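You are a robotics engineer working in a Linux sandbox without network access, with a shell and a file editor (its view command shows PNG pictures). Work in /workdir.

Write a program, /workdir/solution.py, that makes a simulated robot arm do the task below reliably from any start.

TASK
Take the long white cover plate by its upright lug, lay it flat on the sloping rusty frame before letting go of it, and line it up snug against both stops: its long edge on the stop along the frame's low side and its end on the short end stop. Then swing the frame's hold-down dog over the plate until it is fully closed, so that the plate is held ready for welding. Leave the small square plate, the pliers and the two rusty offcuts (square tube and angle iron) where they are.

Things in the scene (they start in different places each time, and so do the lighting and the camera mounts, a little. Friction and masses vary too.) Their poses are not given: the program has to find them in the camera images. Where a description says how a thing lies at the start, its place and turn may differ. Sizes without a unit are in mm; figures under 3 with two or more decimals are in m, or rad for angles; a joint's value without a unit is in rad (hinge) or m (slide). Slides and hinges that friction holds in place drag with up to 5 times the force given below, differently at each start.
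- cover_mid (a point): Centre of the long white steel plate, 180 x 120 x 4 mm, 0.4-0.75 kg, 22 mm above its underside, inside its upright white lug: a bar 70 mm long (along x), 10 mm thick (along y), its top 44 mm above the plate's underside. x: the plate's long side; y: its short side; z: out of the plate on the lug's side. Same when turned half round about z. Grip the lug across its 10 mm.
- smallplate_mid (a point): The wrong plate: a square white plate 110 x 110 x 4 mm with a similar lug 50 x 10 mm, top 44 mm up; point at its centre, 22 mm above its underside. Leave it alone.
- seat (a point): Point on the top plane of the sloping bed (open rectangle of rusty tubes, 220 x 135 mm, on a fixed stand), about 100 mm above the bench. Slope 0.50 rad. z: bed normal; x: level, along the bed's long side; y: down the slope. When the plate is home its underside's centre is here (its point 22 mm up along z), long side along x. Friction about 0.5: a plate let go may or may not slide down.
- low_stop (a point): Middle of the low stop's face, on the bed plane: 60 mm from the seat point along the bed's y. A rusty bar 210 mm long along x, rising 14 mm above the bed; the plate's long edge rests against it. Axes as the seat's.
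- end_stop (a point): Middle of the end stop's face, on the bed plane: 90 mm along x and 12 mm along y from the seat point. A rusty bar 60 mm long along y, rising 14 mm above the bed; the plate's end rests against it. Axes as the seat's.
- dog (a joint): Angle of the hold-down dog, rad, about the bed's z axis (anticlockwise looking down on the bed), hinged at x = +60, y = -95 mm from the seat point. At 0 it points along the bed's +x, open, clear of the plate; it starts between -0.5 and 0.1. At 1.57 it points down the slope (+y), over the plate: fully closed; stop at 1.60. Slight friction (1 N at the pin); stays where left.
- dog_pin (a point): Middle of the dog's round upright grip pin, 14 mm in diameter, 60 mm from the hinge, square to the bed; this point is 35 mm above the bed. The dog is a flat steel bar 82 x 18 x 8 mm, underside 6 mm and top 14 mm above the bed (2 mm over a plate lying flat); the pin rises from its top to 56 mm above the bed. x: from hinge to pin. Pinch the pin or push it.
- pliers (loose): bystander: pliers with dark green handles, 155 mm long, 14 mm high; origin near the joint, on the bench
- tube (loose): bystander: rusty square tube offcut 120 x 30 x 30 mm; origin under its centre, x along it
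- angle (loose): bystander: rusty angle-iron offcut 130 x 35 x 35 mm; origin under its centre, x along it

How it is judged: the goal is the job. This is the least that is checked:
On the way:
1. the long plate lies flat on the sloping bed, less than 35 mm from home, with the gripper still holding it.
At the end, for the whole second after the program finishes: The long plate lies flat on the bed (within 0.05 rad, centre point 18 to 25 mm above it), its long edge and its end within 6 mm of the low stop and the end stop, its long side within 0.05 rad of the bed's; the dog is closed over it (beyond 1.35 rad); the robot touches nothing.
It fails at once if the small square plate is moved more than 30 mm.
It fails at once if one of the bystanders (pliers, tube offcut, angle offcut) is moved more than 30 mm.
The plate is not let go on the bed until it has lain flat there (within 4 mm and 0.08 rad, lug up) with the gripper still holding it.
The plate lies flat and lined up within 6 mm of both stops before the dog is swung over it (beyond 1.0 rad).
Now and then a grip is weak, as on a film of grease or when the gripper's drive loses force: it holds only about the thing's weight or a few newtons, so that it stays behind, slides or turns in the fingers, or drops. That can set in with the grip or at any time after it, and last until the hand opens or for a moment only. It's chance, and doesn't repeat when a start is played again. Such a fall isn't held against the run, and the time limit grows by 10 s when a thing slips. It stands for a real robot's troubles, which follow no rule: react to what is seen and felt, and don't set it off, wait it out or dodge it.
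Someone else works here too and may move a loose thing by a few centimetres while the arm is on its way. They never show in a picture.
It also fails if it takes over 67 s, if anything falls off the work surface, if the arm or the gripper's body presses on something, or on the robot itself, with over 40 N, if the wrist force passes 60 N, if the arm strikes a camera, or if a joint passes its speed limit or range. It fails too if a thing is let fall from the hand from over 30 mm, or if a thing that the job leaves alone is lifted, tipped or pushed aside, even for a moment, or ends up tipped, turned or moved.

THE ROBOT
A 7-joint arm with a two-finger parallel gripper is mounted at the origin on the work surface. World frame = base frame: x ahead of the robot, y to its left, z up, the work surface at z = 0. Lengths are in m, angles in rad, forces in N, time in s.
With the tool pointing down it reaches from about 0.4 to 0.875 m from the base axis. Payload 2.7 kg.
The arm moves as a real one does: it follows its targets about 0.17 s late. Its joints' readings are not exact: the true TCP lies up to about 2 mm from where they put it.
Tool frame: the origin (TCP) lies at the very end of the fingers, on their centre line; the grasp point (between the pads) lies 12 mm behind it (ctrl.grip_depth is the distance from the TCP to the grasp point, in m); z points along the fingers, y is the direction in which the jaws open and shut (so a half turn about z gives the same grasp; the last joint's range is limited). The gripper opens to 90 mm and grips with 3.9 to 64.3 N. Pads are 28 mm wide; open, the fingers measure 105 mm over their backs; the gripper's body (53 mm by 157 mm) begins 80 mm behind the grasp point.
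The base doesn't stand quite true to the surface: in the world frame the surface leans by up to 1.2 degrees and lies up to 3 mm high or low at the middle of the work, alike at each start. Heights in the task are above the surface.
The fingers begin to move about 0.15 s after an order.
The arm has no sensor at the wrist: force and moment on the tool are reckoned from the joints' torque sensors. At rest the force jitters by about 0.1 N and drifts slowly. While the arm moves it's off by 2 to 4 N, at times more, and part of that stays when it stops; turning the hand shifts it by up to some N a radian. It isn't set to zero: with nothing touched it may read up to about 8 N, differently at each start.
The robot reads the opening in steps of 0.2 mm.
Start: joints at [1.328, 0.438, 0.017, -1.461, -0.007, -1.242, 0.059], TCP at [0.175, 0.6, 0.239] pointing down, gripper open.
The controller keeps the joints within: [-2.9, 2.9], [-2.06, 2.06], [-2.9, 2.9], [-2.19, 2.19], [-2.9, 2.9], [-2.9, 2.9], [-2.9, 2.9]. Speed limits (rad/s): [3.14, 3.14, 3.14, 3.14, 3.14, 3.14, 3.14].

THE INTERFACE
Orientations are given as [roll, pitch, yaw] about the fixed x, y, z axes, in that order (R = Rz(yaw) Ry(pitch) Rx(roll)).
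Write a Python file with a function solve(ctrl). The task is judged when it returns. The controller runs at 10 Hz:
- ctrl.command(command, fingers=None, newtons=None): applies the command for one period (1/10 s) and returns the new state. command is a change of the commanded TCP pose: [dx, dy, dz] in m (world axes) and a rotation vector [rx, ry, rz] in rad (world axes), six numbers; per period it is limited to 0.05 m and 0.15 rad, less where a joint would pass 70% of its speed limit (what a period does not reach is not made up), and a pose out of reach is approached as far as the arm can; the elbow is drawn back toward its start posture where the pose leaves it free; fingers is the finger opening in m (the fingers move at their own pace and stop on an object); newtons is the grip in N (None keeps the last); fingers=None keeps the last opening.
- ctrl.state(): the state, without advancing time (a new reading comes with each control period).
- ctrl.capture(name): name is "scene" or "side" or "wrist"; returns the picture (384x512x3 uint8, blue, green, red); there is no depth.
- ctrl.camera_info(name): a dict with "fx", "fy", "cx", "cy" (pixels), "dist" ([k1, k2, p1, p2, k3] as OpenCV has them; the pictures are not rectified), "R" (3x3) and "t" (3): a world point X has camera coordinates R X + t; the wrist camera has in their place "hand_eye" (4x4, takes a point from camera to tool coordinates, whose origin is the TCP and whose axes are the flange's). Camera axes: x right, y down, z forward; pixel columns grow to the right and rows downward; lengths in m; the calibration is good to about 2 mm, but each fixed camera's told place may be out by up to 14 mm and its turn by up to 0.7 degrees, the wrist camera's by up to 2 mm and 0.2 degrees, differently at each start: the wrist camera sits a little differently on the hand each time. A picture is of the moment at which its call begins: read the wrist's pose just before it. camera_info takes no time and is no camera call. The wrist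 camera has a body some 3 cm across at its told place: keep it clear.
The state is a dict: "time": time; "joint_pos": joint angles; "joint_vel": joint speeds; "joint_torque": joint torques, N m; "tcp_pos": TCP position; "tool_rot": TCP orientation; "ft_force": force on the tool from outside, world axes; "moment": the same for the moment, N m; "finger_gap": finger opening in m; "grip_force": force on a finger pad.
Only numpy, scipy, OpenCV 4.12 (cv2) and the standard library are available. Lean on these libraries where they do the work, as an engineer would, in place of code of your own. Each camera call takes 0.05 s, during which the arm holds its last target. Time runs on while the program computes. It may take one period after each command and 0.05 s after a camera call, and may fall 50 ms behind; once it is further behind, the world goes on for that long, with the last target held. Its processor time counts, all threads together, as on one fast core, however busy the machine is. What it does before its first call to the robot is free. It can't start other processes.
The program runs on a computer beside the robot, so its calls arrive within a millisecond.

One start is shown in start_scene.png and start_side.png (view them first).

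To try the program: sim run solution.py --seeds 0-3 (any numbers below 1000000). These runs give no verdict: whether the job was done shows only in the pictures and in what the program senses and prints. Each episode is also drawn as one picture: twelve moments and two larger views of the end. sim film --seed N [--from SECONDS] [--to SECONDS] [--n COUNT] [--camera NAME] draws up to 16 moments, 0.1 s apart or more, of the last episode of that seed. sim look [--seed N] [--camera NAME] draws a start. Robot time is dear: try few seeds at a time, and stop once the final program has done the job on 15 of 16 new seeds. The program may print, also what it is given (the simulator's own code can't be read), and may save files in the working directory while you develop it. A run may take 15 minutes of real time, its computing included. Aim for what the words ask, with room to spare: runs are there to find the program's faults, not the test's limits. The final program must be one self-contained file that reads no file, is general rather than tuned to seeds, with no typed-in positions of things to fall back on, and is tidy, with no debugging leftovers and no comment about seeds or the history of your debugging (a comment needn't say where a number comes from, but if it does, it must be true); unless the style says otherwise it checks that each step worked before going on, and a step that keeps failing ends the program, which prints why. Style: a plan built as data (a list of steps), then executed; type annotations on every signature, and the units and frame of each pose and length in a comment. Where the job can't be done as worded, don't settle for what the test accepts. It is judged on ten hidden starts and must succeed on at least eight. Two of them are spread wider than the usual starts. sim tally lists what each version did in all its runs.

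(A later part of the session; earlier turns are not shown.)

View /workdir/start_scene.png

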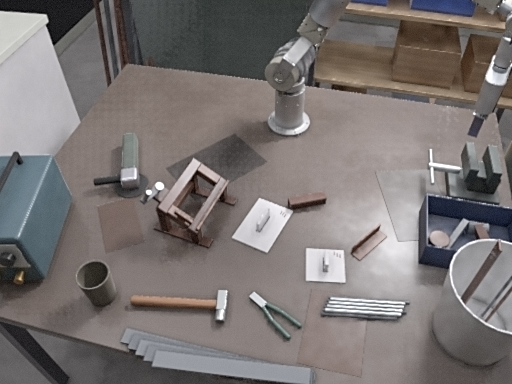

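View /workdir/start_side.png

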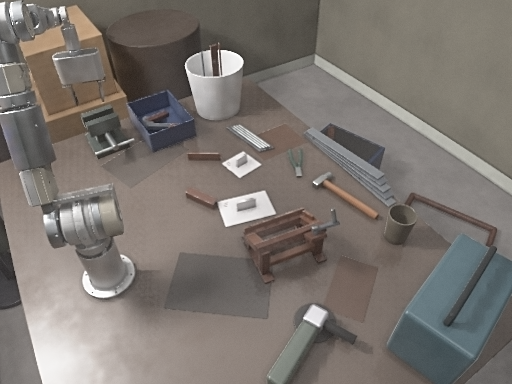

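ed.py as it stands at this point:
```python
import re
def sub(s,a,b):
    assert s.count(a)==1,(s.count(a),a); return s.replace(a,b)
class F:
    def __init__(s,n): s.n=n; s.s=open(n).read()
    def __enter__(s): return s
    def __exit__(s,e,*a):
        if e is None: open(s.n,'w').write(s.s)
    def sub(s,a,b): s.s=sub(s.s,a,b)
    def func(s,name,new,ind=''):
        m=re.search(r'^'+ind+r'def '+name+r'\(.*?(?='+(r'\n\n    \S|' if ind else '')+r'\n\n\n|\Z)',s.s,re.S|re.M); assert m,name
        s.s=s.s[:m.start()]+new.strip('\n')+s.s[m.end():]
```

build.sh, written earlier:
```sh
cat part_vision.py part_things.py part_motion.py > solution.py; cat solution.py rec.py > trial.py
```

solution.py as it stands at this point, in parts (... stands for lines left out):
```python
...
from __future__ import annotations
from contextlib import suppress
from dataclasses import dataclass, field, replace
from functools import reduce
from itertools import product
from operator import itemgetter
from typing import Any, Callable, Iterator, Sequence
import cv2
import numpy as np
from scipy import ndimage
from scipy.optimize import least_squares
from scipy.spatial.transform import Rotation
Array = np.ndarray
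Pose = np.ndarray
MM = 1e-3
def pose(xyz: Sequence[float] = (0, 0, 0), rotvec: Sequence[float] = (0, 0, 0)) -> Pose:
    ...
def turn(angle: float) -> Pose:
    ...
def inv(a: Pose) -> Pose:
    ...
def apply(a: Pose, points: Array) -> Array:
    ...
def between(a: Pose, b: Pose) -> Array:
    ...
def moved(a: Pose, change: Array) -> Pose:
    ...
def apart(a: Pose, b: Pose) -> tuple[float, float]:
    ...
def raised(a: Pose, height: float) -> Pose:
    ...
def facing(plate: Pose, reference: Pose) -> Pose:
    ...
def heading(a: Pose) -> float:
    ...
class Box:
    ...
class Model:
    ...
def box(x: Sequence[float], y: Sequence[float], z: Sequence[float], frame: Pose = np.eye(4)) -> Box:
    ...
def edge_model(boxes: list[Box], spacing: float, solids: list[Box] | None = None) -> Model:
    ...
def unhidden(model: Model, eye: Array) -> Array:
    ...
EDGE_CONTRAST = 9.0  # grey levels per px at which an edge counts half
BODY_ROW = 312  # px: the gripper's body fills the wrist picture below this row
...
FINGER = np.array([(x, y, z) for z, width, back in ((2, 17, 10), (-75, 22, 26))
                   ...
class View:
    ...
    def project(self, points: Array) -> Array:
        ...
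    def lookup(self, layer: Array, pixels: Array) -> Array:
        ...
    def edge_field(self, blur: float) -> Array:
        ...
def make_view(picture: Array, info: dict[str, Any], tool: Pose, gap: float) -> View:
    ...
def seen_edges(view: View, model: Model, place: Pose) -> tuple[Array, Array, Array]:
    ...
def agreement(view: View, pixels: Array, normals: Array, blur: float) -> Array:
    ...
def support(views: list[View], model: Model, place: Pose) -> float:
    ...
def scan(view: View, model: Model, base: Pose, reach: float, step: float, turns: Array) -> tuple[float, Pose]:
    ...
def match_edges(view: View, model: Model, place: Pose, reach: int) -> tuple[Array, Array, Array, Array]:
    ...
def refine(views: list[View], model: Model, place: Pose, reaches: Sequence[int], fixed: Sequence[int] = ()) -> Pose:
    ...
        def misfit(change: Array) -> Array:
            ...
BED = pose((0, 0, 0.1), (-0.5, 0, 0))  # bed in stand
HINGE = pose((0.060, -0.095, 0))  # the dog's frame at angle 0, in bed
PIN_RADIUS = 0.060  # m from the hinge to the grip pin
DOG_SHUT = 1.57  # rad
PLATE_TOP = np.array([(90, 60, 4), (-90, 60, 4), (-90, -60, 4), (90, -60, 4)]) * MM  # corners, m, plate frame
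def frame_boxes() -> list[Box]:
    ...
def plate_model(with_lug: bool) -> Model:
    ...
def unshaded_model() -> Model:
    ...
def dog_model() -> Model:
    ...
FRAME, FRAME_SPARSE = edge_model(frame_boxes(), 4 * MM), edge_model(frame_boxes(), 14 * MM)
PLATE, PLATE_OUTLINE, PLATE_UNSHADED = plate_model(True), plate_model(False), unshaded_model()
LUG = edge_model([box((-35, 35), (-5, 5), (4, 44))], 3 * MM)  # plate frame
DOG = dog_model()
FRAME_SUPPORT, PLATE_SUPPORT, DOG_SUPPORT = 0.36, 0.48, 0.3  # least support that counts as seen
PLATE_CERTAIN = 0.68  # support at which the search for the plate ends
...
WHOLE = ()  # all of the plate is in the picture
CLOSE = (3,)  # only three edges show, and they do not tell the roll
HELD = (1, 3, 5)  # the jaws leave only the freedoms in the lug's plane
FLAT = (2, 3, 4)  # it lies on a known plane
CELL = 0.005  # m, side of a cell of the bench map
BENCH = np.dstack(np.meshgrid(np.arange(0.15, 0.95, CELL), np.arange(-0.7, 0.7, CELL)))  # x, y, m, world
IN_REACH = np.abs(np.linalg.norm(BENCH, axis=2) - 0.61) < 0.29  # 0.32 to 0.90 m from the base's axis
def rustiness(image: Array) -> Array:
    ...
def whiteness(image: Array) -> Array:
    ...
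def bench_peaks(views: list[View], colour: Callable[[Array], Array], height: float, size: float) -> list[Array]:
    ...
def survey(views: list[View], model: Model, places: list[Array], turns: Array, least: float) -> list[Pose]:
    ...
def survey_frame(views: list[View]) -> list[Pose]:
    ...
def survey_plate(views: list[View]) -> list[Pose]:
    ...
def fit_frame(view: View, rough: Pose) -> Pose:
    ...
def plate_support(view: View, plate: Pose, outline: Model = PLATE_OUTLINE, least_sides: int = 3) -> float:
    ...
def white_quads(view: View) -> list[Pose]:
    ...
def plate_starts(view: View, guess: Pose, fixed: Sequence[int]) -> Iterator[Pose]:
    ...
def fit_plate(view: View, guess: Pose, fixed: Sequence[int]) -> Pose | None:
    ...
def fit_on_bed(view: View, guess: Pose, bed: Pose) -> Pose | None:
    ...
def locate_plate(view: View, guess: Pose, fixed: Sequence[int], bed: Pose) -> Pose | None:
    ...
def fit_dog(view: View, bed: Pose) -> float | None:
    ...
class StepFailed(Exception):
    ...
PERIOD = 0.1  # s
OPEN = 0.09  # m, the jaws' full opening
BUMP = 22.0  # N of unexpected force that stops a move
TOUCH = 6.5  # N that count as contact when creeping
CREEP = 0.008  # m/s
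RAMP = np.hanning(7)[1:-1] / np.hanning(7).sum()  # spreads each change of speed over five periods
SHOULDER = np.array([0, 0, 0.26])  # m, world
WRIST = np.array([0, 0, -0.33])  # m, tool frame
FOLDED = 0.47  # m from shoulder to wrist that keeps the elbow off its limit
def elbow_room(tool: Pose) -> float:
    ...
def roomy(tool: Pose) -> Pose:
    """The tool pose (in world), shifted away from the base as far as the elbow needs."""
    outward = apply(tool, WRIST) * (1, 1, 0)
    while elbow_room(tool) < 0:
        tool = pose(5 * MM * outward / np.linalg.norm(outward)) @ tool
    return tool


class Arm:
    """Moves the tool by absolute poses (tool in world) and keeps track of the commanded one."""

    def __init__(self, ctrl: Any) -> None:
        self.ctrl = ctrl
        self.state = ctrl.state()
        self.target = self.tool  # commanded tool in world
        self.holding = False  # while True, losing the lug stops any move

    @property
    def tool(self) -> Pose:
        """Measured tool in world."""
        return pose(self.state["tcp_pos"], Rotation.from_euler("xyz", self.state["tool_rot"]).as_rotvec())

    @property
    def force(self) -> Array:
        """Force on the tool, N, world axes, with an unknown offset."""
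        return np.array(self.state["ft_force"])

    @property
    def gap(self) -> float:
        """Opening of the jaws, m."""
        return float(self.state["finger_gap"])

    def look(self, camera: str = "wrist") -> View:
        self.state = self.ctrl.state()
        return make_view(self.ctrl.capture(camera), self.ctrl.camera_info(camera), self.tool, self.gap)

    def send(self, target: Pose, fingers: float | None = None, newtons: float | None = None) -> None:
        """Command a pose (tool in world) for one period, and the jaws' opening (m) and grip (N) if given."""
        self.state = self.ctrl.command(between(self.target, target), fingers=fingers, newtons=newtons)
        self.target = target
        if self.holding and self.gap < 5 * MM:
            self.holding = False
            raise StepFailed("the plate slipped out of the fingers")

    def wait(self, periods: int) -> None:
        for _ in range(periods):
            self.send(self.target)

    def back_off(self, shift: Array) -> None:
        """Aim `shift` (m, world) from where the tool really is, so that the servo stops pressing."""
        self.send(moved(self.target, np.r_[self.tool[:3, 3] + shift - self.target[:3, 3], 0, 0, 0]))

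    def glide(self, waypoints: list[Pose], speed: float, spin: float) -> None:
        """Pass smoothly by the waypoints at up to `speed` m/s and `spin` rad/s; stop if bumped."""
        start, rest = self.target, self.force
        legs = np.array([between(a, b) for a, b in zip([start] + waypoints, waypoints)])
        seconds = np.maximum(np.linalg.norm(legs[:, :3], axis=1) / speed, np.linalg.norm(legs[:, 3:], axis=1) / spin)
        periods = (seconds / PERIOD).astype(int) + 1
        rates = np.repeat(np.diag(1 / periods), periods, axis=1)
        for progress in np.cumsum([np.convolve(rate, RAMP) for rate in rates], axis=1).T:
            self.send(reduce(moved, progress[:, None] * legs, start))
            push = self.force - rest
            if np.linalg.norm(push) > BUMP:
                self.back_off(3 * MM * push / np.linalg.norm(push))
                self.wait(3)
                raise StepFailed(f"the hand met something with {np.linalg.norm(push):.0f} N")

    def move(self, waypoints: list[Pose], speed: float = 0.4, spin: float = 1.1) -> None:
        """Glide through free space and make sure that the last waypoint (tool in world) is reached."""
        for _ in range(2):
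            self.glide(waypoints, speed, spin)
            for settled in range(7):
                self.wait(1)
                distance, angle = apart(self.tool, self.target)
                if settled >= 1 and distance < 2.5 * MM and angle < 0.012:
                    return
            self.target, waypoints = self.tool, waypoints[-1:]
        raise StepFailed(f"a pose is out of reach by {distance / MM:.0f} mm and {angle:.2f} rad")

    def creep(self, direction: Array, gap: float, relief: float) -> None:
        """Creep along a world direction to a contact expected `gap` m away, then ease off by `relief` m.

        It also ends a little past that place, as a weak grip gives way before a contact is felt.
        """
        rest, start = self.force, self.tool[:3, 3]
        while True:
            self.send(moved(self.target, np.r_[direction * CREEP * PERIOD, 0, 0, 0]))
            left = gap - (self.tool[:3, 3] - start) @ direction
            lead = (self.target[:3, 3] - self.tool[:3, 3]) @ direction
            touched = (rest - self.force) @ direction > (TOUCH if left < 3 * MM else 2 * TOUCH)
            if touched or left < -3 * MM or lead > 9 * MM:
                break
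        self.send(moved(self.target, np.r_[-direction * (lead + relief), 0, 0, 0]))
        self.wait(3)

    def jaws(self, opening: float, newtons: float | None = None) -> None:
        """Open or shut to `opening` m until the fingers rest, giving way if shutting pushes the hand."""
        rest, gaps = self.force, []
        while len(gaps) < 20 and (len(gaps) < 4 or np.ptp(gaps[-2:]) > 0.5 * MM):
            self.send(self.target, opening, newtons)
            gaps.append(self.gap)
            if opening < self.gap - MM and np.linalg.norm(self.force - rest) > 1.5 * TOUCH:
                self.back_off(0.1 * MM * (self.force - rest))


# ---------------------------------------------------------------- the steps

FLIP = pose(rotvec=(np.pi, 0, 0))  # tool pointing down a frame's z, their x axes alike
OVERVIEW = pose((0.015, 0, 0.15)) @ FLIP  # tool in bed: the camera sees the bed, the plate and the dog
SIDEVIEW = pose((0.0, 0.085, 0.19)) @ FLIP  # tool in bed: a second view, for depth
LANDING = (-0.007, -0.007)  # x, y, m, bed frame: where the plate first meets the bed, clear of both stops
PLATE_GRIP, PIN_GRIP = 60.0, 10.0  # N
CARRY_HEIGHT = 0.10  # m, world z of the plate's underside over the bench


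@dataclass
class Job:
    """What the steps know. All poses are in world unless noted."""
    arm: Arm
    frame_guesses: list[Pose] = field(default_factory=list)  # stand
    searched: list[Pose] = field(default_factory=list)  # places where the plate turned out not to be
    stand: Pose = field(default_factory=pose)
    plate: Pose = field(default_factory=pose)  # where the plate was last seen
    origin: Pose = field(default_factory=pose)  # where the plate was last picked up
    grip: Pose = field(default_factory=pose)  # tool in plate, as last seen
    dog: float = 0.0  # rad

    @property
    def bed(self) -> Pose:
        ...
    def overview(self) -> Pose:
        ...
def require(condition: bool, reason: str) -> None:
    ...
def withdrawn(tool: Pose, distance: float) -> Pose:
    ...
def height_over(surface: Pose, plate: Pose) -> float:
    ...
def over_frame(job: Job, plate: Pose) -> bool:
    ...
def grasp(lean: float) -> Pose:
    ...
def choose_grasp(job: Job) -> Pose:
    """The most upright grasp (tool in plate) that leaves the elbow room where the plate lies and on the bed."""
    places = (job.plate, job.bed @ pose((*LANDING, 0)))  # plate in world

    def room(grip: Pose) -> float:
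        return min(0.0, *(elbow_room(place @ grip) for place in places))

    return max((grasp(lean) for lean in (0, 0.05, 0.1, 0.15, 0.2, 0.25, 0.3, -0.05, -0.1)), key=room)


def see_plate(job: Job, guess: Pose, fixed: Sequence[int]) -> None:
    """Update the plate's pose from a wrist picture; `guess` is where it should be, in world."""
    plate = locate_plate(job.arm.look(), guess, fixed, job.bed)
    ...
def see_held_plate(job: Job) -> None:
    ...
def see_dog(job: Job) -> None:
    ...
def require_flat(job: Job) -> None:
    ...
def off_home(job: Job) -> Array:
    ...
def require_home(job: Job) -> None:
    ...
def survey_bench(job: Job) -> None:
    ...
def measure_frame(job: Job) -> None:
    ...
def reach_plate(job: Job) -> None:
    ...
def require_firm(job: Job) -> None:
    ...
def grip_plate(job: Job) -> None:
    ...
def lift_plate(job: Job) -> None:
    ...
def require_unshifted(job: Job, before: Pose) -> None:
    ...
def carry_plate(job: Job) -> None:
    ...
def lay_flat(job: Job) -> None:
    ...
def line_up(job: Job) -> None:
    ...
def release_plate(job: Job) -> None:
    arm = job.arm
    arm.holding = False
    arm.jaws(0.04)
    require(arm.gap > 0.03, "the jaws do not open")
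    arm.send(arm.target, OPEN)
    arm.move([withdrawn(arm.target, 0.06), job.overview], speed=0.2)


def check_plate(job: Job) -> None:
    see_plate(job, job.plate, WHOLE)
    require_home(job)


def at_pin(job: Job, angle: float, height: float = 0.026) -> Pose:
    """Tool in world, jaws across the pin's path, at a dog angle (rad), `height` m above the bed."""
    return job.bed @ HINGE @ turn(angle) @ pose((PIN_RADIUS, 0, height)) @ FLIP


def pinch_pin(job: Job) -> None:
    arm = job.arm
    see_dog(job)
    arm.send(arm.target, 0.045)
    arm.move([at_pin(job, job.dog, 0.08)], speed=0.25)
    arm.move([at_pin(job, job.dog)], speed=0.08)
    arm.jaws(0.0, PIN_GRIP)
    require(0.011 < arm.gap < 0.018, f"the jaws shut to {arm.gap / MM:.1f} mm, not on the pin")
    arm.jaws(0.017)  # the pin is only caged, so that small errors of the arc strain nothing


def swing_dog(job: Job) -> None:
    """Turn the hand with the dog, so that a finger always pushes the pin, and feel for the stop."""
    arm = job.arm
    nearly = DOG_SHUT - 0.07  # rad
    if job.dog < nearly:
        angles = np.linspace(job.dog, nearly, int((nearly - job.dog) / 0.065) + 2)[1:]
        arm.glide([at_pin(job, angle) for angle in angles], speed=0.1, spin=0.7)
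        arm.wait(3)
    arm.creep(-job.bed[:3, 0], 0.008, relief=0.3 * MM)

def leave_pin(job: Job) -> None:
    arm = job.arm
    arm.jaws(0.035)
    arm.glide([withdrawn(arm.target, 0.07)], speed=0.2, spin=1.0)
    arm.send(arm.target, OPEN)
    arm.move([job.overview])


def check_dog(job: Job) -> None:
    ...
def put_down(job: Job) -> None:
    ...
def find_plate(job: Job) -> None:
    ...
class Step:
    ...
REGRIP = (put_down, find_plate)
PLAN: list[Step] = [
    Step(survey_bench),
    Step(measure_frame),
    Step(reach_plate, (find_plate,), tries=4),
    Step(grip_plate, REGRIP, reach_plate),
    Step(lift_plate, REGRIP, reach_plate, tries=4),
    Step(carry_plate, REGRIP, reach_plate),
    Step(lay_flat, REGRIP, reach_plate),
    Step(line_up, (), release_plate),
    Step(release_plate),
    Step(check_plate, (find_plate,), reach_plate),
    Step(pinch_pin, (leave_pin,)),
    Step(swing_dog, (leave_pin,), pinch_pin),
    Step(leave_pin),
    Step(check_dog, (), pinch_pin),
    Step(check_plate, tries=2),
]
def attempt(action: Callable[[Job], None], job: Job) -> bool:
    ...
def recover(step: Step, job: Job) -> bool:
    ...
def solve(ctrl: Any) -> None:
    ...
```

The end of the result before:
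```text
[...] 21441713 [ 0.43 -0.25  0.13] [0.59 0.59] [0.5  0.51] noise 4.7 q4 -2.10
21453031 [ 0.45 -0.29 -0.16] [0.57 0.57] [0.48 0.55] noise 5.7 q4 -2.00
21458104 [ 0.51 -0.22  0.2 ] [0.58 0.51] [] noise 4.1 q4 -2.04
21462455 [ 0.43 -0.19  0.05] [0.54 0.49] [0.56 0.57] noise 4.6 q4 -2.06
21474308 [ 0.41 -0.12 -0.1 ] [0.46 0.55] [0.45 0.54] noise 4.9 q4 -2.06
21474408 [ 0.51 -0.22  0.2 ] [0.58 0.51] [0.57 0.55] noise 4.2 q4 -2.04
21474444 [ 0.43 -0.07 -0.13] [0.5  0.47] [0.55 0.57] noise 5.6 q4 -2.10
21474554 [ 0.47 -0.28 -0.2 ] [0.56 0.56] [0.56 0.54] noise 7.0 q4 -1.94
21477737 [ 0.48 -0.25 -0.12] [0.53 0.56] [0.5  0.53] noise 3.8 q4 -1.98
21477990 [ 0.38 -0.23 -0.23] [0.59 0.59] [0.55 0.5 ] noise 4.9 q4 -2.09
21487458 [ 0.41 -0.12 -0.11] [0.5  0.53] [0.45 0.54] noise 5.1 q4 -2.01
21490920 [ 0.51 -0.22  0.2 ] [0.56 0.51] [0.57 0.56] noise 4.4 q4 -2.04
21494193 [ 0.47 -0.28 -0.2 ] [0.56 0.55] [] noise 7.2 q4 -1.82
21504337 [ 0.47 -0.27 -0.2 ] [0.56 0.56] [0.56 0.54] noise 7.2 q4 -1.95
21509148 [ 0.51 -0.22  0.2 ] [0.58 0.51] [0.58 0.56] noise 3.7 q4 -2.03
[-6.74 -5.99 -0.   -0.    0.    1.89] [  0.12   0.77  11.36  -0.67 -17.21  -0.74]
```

```bash
cd /workdir; python3 - <<'E'
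from ed import F
with F('part_motion.py') as f:
    f.sub("    return max((grasp(lean) for lean in (0, 0.05, 0.1, 0.15, 0.2, 0.25, 0.3, -0.05, -0.1)), key=room)","    return max((grasp(lean) for lean in [*np.linspace(0, 0.45, 10), -0.05, -0.1]), key=room)")
    f.sub("    dog: float = 0.0  # rad\n","    dog: float = 0.0  # rad\n    dog_lean: float = 0.0  # rad that the hand leans toward the bed's x when the dog is shut\n")
    f.func('at_pin','''
def at_pin(job: Job, angle: float, height: float = 0.026) -> Pose:
    """Tool in world, jaws across the pin's path, at a dog angle (rad), `height` m above the bed."""
    lean = job.dog_lean * np.clip(angle / DOG_SHUT, 0, 1)  # rad
    x, y = PIN_RADIUS * np.cos(angle) - PIN_SPAN / 2 * np.tan(lean), PIN_RADIUS * np.sin(angle)  # m from the hinge
    return job.bed @ HINGE @ pose((x, y, height), (0, lean, 0)) @ turn(angle) @ FLIP
''')
    f.func('pinch_pin','''
def pinch_pin(job: Job) -> None:
    """Pinch the pin to be sure of it, then only cage it, so that small errors of the arc strain nothing."""
    arm = job.arm
    see_dog(job)
    job.dog_lean = 0.0
    while elbow_room(at_pin(job, DOG_SHUT)) < -0.015 and job.dog_lean < 0.24:
        job.dog_lean += 0.05
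    cage = 0.017 + PIN_SPAN * np.tan(job.dog_lean)  # m between the jaws
    arm.send(arm.target, 0.045)
    arm.move([at_pin(job, job.dog, 0.08)], speed=0.25)
    arm.move([at_pin(job, job.dog)], speed=0.08)
    arm.jaws(0.0, PIN_GRIP)
    require(0.011 < arm.gap < cage + MM, f"the jaws shut to {arm.gap / MM:.1f} mm, not on the pin")
    arm.jaws(cage)
''')
    f.sub("CARRY_HEIGHT =","PIN_SPAN = 0.03  # m of the pin's length that stand between the jaws\nCARRY_HEIGHT =")
    f.sub("    arm.jaws(0.035)\n    arm.glide([withdrawn(arm.target, 0.07)], speed=0.2, spin=1.0)","    arm.jaws(0.04)\n    arm.glide([moved(arm.target, np.r_[0.07 * job.bed[:3, 2], 0, 0, 0])], speed=0.2, spin=1.0)  # m, up the pin")
E
sh build.sh; awk 'length>120' solution.py; (cat trial.py; echo "FOLDED=0.61") > lean.py; sim run lean.py --seeds 7; sim film --seed 7 --from 8 --to 38 --n 12 --camera side
```

```text
seed 7: ran (41.83 s, 2.08 s of it while the program computed)
  peaks (forces smoothed over 0.04 s; joint_speed as a share of its limit): {'wrist_N': 14.76, 'joint_speed': 0.37}
  printed:
      12.5 lift_plate inbed [217.8, 259.5, 146.0, 496.7, 108.6, -488.9] grip [-8, 1, 6, 1, 448, -3] gf 60
      15.3 carry_plate inbed [-6.7, -8.0, 42.0, -1.1, -4.3, -0.4] grip [-8, 1, 6, 1, 448, -3] gf 60
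      18.6 lay_flat inbed [-7.4, -6.6, 0.1, 0.3, -1.7, 0.4] grip [-8, 1, 6, 1, 448, -3] gf 60
      23.5 line_up inbed [0.5, 1.5, -0.1, 0.1, -0.4, 0.3] grip [-8, 1, 6, 1, 448, -3] gf 60
      25.8 check_plate inbed [0.2, -0.1, -0.0, 0.0, -0.0, -1.1] grip [-8, 1, 6, 1, 448, -3] gf 0
      29.7 pinch_pin dog -0.18
      39.6 check_dog dog 1.60
    39.7 s, check_plate: the wrist camera does not see the long plate
      39.7 check_plate inbed [0.2, -0.1, -0.0, 0.0, -0.0, -1.1] grip [-8, 1, 6, 1, 448, -3] gf 0
      40.5 check_plate inbed [0.0, -0.2, 0.0, 0.0, 0.0, -0.1] grip [-8, 1, 6, 1, 448, -3] gf 0
    Done: the plate is -0.0 mm from the end stop, 0.2 mm from the low stop and -0.000 rad askew; the dog stands at 1.60 rad.
    d/r_21517919.pkl
seed 7 drawn, picture: /workdir/pics/film_25_7.png
1 run
picture: /workdir/pics/part_0_7.png
```

View /workdir/pics/part_0_7.png

```bash
cd /workdir; md5sum solution.py; sim run solution.py --seeds 1000-1007
```

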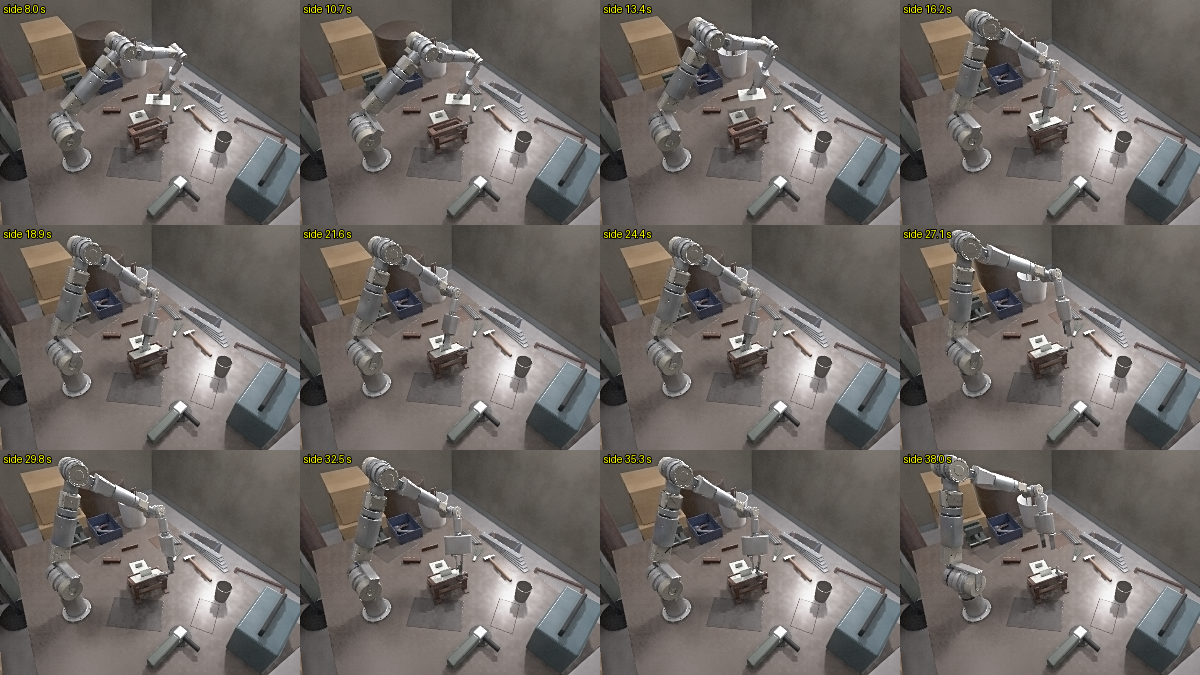

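```text
bf9d2f266e90e8ae56e83f23b63ba100  solution.py
seed 1000: ran (40.06 s, 1.36 s of it while the program computed)
  peaks (forces smoothed over 0.04 s; joint_speed as a share of its limit): {'wrist_N': 19.24, 'joint_speed': 0.34}; upsets: ['cover was moved 30 mm at 2.6 s']
  printed:
    Done: the plate is -0.3 mm from the end stop, -0.0 mm from the low stop and -0.004 rad askew; the dog stands at 1.60 rad.
seed 1001: ran (40.73 s, 1.33 s of it while the program computed)
  peaks (forces smoothed over 0.04 s; joint_speed as a share of its limit): {'wrist_N': 22.67, 'joint_speed': 0.36}; upsets: ['cover was moved 31 mm at 6.1 s']
  printed:
    Done: the plate is -0.6 mm from the end stop, -0.3 mm from the low stop and -0.004 rad askew; the dog stands at 1.60 rad.
seed 1002: ran (40.38 s, 1.38 s of it while the program computed)
  peaks (forces smoothed over 0.04 s; joint_speed as a share of its limit): {'wrist_N': 19.52, 'joint_speed': 0.36}
  printed:
    Done: the plate is -0.2 mm from the end stop, 0.3 mm from the low stop and -0.003 rad askew; the dog stands at 1.60 rad.
seed 1003: ran (39.45 s, 1.35 s of it while the program computed)
  peaks (forces smoothed over 0.04 s; joint_speed as a share of its limit): {'wrist_N': 13.26, 'joint_speed': 0.34}; upsets: ['cover was moved 34 mm at 2.5 s']
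  printed:
    Done: the plate is 0.0 mm from the end stop, 0.3 mm from the low stop and 0.001 rad askew; the dog stands at 1.60 rad.
seed 1004: ran (39.79 s, 1.34 s of it while the program computed)
  peaks (forces smoothed over 0.04 s; joint_speed as a share of its limit): {'wrist_N': 18.04, 'joint_speed': 0.35}; upsets: ['cover was moved 32 mm at 2.8 s']
  printed:
    Done: the plate is -0.4 mm from the end stop, -0.1 mm from the low stop and -0.000 rad askew; the dog stands at 1.60 rad.
seed 1005: ran (41.28 s, 1.48 s of it while the program computed)
  peaks (forces smoothed over 0.04 s; joint_speed as a share of its limit): {'wrist_N': 17.62, 'joint_speed': 0.36}
  printed:
    Done: the plate is 0.1 mm from the end stop, 0.2 mm from the low stop and 0.001 rad askew; the dog stands at 1.60 rad.
seed 1006: ran (41.79 s, 1.29 s of it while the program computed)
  peaks (forces smoothed over 0.04 s; joint_speed as a share of its limit): {'wrist_N': 24.4, 'joint_speed': 0.36}; upsets: ['cover was moved 27 mm at 6.3 s']
  printed:
    Done: the plate is -0.6 mm from the end stop, -0.2 mm from the low stop and -0.006 rad askew; the dog stands at 1.60 rad.
seed 1007: ran (48.73 s, 1.48 s of it while the program computed)
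  peaks (forces smoothed over 0.04 s; joint_speed as a share of its limit): {'wrist_N': 20.09, 'joint_speed': 0.34}; upsets: ['cover was moved 19 mm at 2.7 s']
  printed:
    13.3 s, carry_plate: the plate slipped out of the fingers
    Done: the plate is -0.7 mm from the end stop, -0.0 mm from the low stop and -0.003 rad askew; the dog stands at 1.60 rad.
seed 1000 drawn, picture: /workdir/pics/film_33_1000.png
seed 1001 drawn, picture: /workdir/pics/film_33_1001.png
seed 1002 drawn, picture: /workdir/pics/film_33_1002.png
seed 1003 drawn, picture: /workdir/pics/film_33_1003.png
seed 1004 drawn, picture: /workdir/pics/film_33_1004.png
seed 1005 drawn, picture: /workdir/pics/film_33_1005.png
seed 1006 drawn, picture: /workdir/pics/film_33_1006.png
seed 1007 drawn, picture: /workdir/pics/film_33_1007.png
8 run
```

```bash
cd /workdir; sim run solution.py --seeds 1008-1015 | grep -v drawn; python3 - <<'E'
import cv2,glob,numpy as np
ims=[]
for s in range(1000,1016):
    f=glob.glob(f'pics/film_*_{s}.png')[-1];im=cv2.imread(f)[675:1065,60:540].copy();cv2.putText(im,str(s),(5,380),0,.8,(0,255,255),2);ims.append(im)
cv2.imwrite('a.png',np.vstack([np.hstack(ims[i:i+4]) for i in range(0,16,4)]))
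E
```

View /workdir/a.png

```bash
cd /workdir; sim film --seed 1007 --from 11.5 --to 25 --n 16
```

```text
seed 1008: ran (42.23 s, 1.33 s of it while the program computed)
  peaks (forces smoothed over 0.04 s; joint_speed as a share of its limit): {'wrist_N': 26.33, 'joint_speed': 0.35}; upsets: ['cover was moved 19 mm at 6.0 s']
  printed:
    Done: the plate is -0.1 mm from the end stop, -0.1 mm from the low stop and -0.001 rad askew; the dog stands at 1.60 rad.
seed 1009: ran (49.93 s, 1.33 s of it while the program computed)
  peaks (forces smoothed over 0.04 s; joint_speed as a share of its limit): {'wrist_N': 19.96, 'joint_speed': 0.34}; upsets: ['cover was moved 32 mm at 5.6 s']
  printed:
    12.5 s, lift_plate: the plate shifted in the fingers by 21 mm and 0.00 rad
    Done: the plate is -0.5 mm from the end stop, -0.2 mm from the low stop and -0.007 rad askew; the dog stands at 1.60 rad.
seed 1010: ran (40.23 s, 1.23 s of it while the program computed)
  peaks (forces smoothed over 0.04 s; joint_speed as a share of its limit): {'wrist_N': 14.82, 'joint_speed': 0.35}
  printed:
    Done: the plate is 0.0 mm from the end stop, -0.6 mm from the low stop and -0.003 rad askew; the dog stands at 1.60 rad.
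seed 1011: ran (40.16 s, 1.31 s of it while the program computed)
  peaks (forces smoothed over 0.04 s; joint_speed as a share of its limit): {'wrist_N': 14.6, 'joint_speed': 0.35}; upsets: ['cover was moved 32 mm at 5.5 s']
  printed:
    Done: the plate is -0.1 mm from the end stop, -0.1 mm from the low stop and -0.002 rad askew; the dog stands at 1.60 rad.
seed 1012: ran (41.2 s, 1.3 s of it while the program computed)
  peaks (forces smoothed over 0.04 s; joint_speed as a share of its limit): {'wrist_N': 16.49, 'joint_speed': 0.35}
  printed:
    Done: the plate is -0.0 mm from the end stop, -0.7 mm from the low stop and -0.003 rad askew; the dog stands at 1.60 rad.
seed 1013: ran (41.07 s, 1.42 s of it while the program computed)
  peaks (forces smoothed over 0.04 s; joint_speed as a share of its limit): {'wrist_N': 22.31, 'joint_speed': 0.35}; upsets: ['cover was moved 30 mm at 5.9 s']
  printed:
    Done: the plate is -0.3 mm from the end stop, -0.2 mm from the low stop and -0.007 rad askew; the dog stands at 1.60 rad.
seed 1014: ran (39.28 s, 1.27 s of it while the program computed)
  peaks (forces smoothed over 0.04 s; joint_speed as a share of its limit): {'wrist_N': 18.42, 'joint_speed': 0.35}
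  printed:
    Done: the plate is -0.0 mm from the end stop, 0.1 mm from the low stop and -0.001 rad askew; the dog stands at 1.60 rad.
seed 1015: ran (40.2 s, 1.3 s of it while the program computed)
  peaks (forces smoothed over 0.04 s; joint_speed as a share of its limit): {'wrist_N': 15.18, 'joint_speed': 0.35}; upsets: ['cover was moved 29 mm at 5.9 s']
  printed:
    Done: the plate is -0.6 mm from the end stop, -0.2 mm from the low stop and -0.005 rad askew; the dog stands at 1.60 rad.
8 run
```

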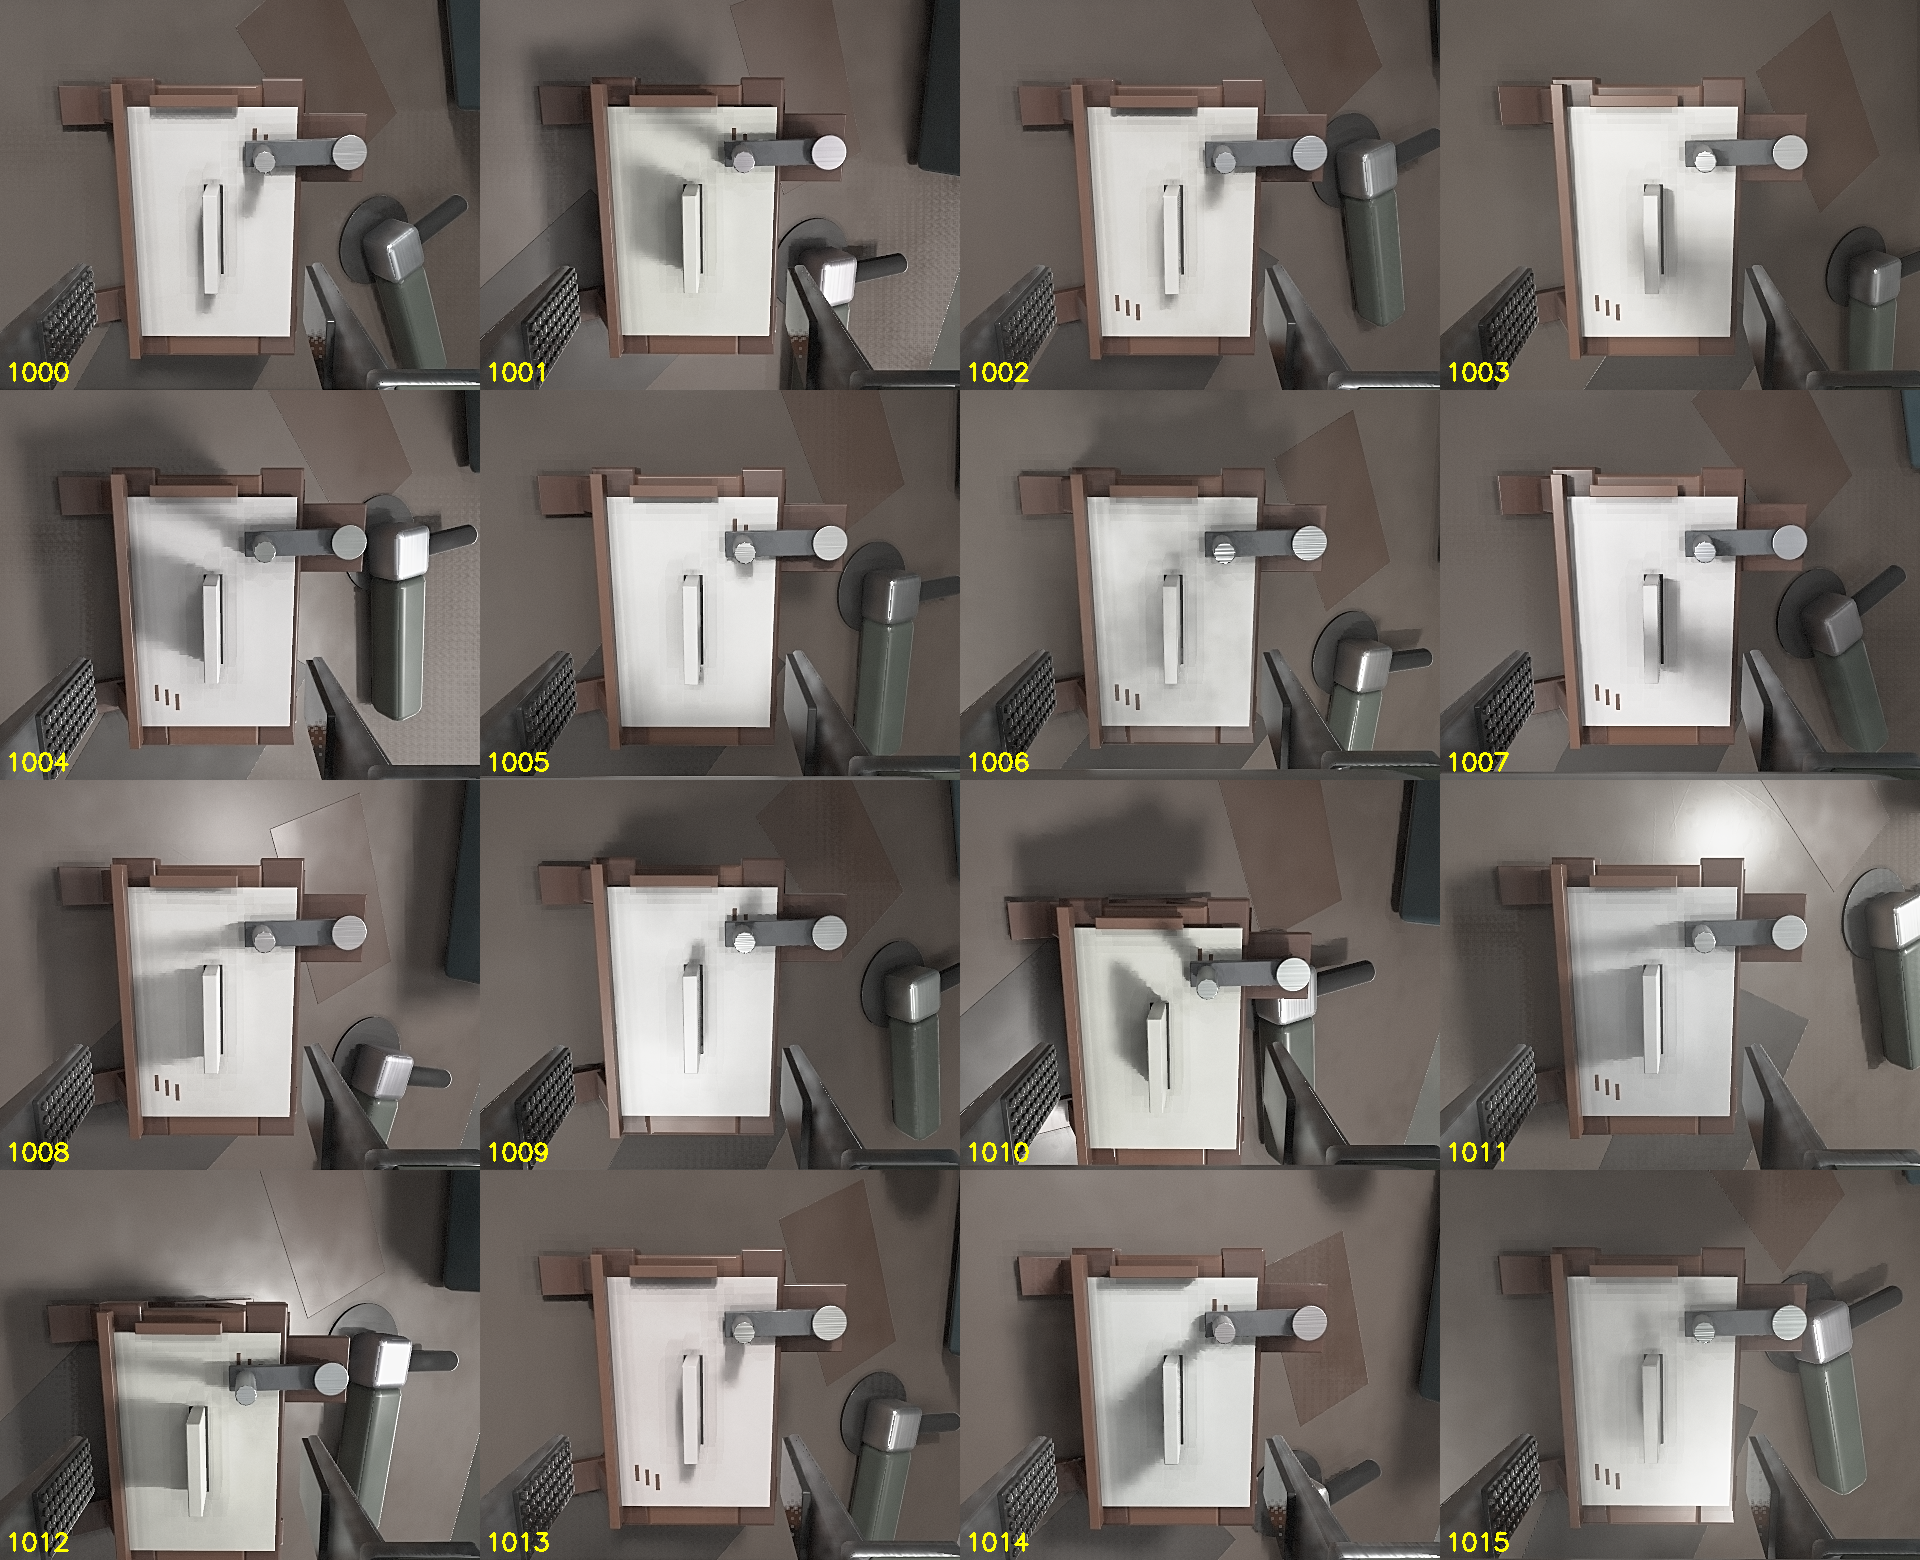

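```text
picture: /workdir/pics/part_1_1007.png
```

View /workdir/pics/part_1_1007.png

```bash
cd /workdir; python3 - <<'E'
import cv2,glob,numpy as np
ims=[]
for s in range(1000,1016):
    im=cv2.imread(glob.glob(f'pics/film_*_{s}.png')[-1]);a=im[0:225,0:300];b=im[450:675,900:1200]
    g=lambda x:cv2.cvtColor(x,cv2.COLOR_BGR2GRAY)[85:205,110:260]
    ims.append(cv2.resize(np.dstack([g(b),g(b),g(a)]),None,fx=3,fy=3,interpolation=cv2.INTER_CUBIC))
cv2.imwrite('b.png',np.vstack([np.hstack(ims[i:i+4]) for i in range(0,16,4)]))
E
md5sum solution.py; sim tally | tail -25; grep -n -i -E "seed|debug|pickle|open\(|lambda" solution.py; wc -l solution.py
```

View /workdir/b.png

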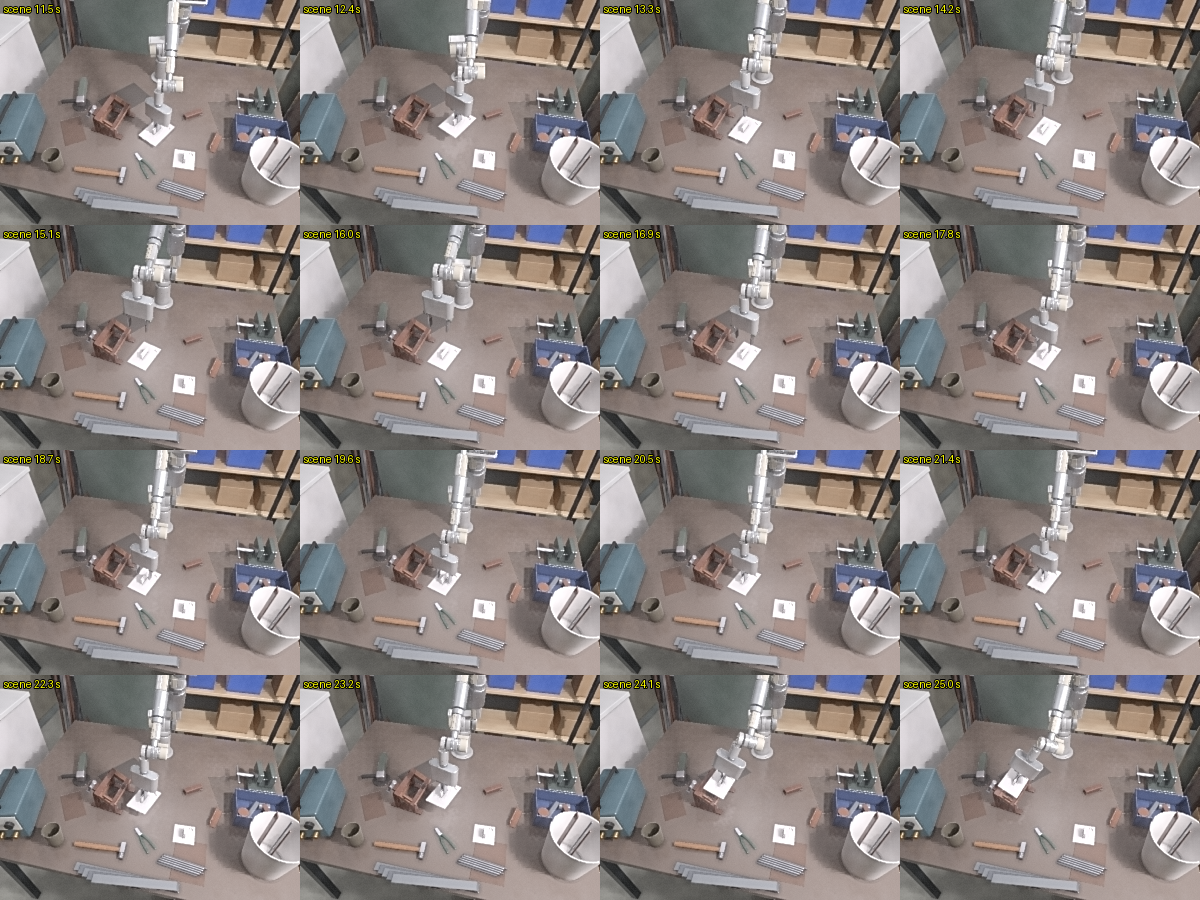

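```text
bf9d2f266e90e8ae56e83f23b63ba100  solution.py
versions 1-4: 6 runs
version 5, trial.py: 4 runs, on seeds 118,124-125,136; peak wrist force 20 N, highest fall 0 mm, largest shift of a thing to be left alone 0 mm
version 6, drop_a.py: 1 runs, on seeds 125; peak wrist force 21 N, highest fall 101 mm, largest shift of a thing to be left alone 0 mm
version 7, drop_b.py: 1 runs, on seeds 2; peak wrist force 29 N, highest fall 39 mm, largest shift of a thing to be left alone 0 mm
version 8, drop_c.py: 1 runs, on seeds 3; peak wrist force 21 N, highest fall 22 mm, largest shift of a thing to be left alone 8 mm
version 9, trial.py: 6 runs, on seeds 2,4-5,7,10-11; peak wrist force 20 N, highest fall 0 mm, largest shift of a thing to be left alone 0 mm
version 10, drop_a.py: 1 runs, on seeds 5; peak wrist force 17 N, highest fall 0 mm, largest shift of a thing to be left alone 0 mm
version 11, drop_b.py: 1 runs, on seeds 2; peak wrist force 17 N, highest fall 0 mm, largest shift of a thing to be left alone 0 mm
version 12, drop_c.py: 1 runs, on seeds 4; peak wrist force 6 N, highest fall 67 mm, largest shift of a thing to be left alone 0 mm
version 13, drop_c.py: 1 runs, on seeds 4; peak wrist force 24 N, highest fall 62 mm, largest shift of a thing to be left alone 0 mm
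version 14, drop_b.py: 1 runs, on seeds 2; peak wrist force 20 N, highest fall 0 mm, largest shift of a thing to be left alone 0 mm
version 15, lean.py: 1 runs, on seeds 7; peak wrist force 15 N, highest fall 0 mm, largest shift of a thing to be left alone 0 mm
version 16, solution.py as it stands: 16 runs, on seeds 1000-1015; peak wrist force 26 N, highest fall 72 mm, largest shift of a thing to be left alone 0 mm
1035 solution.py
```

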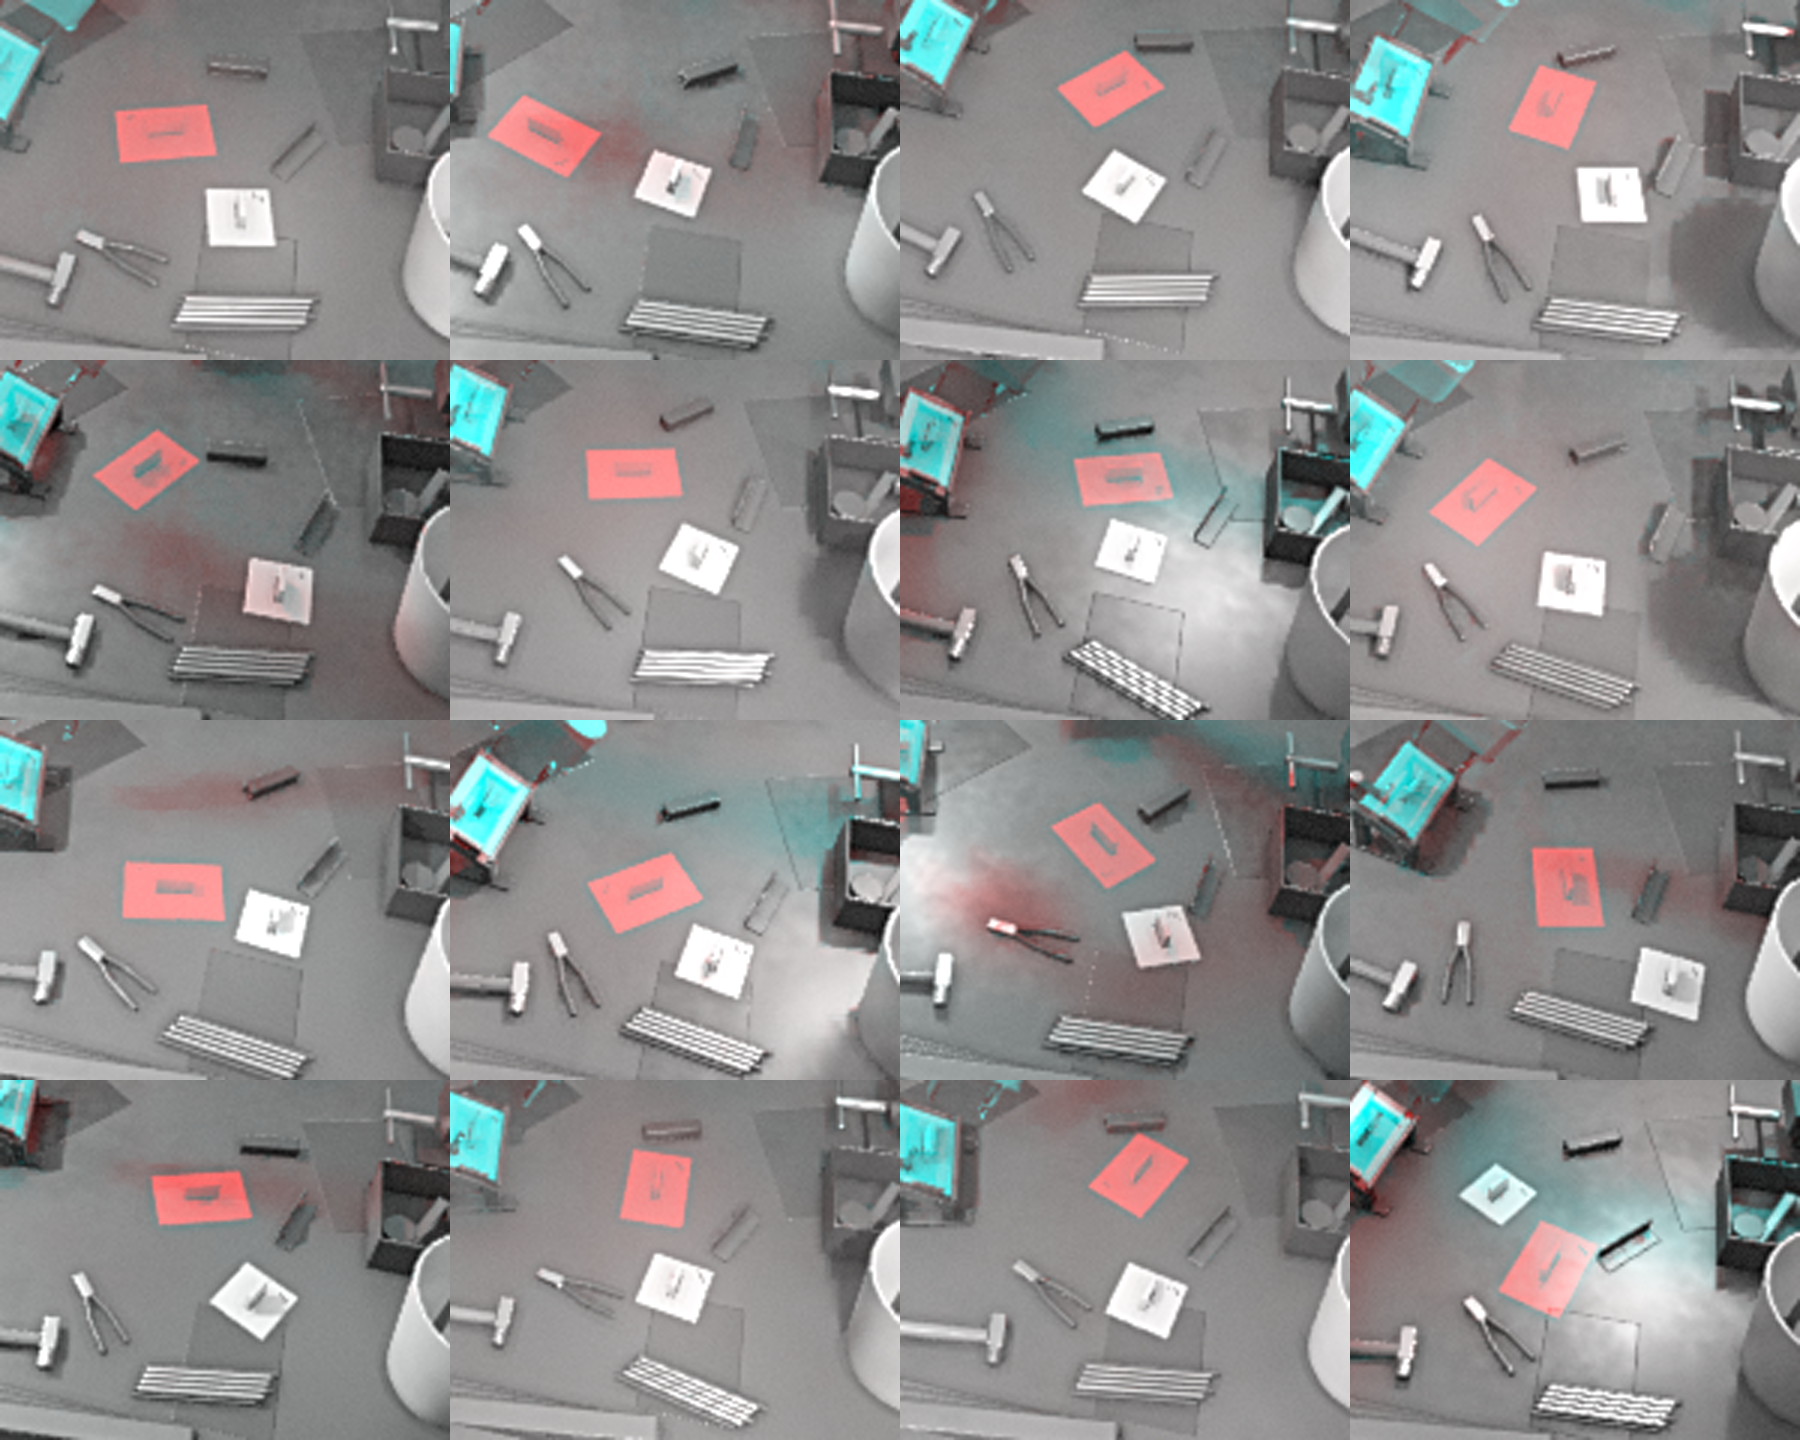

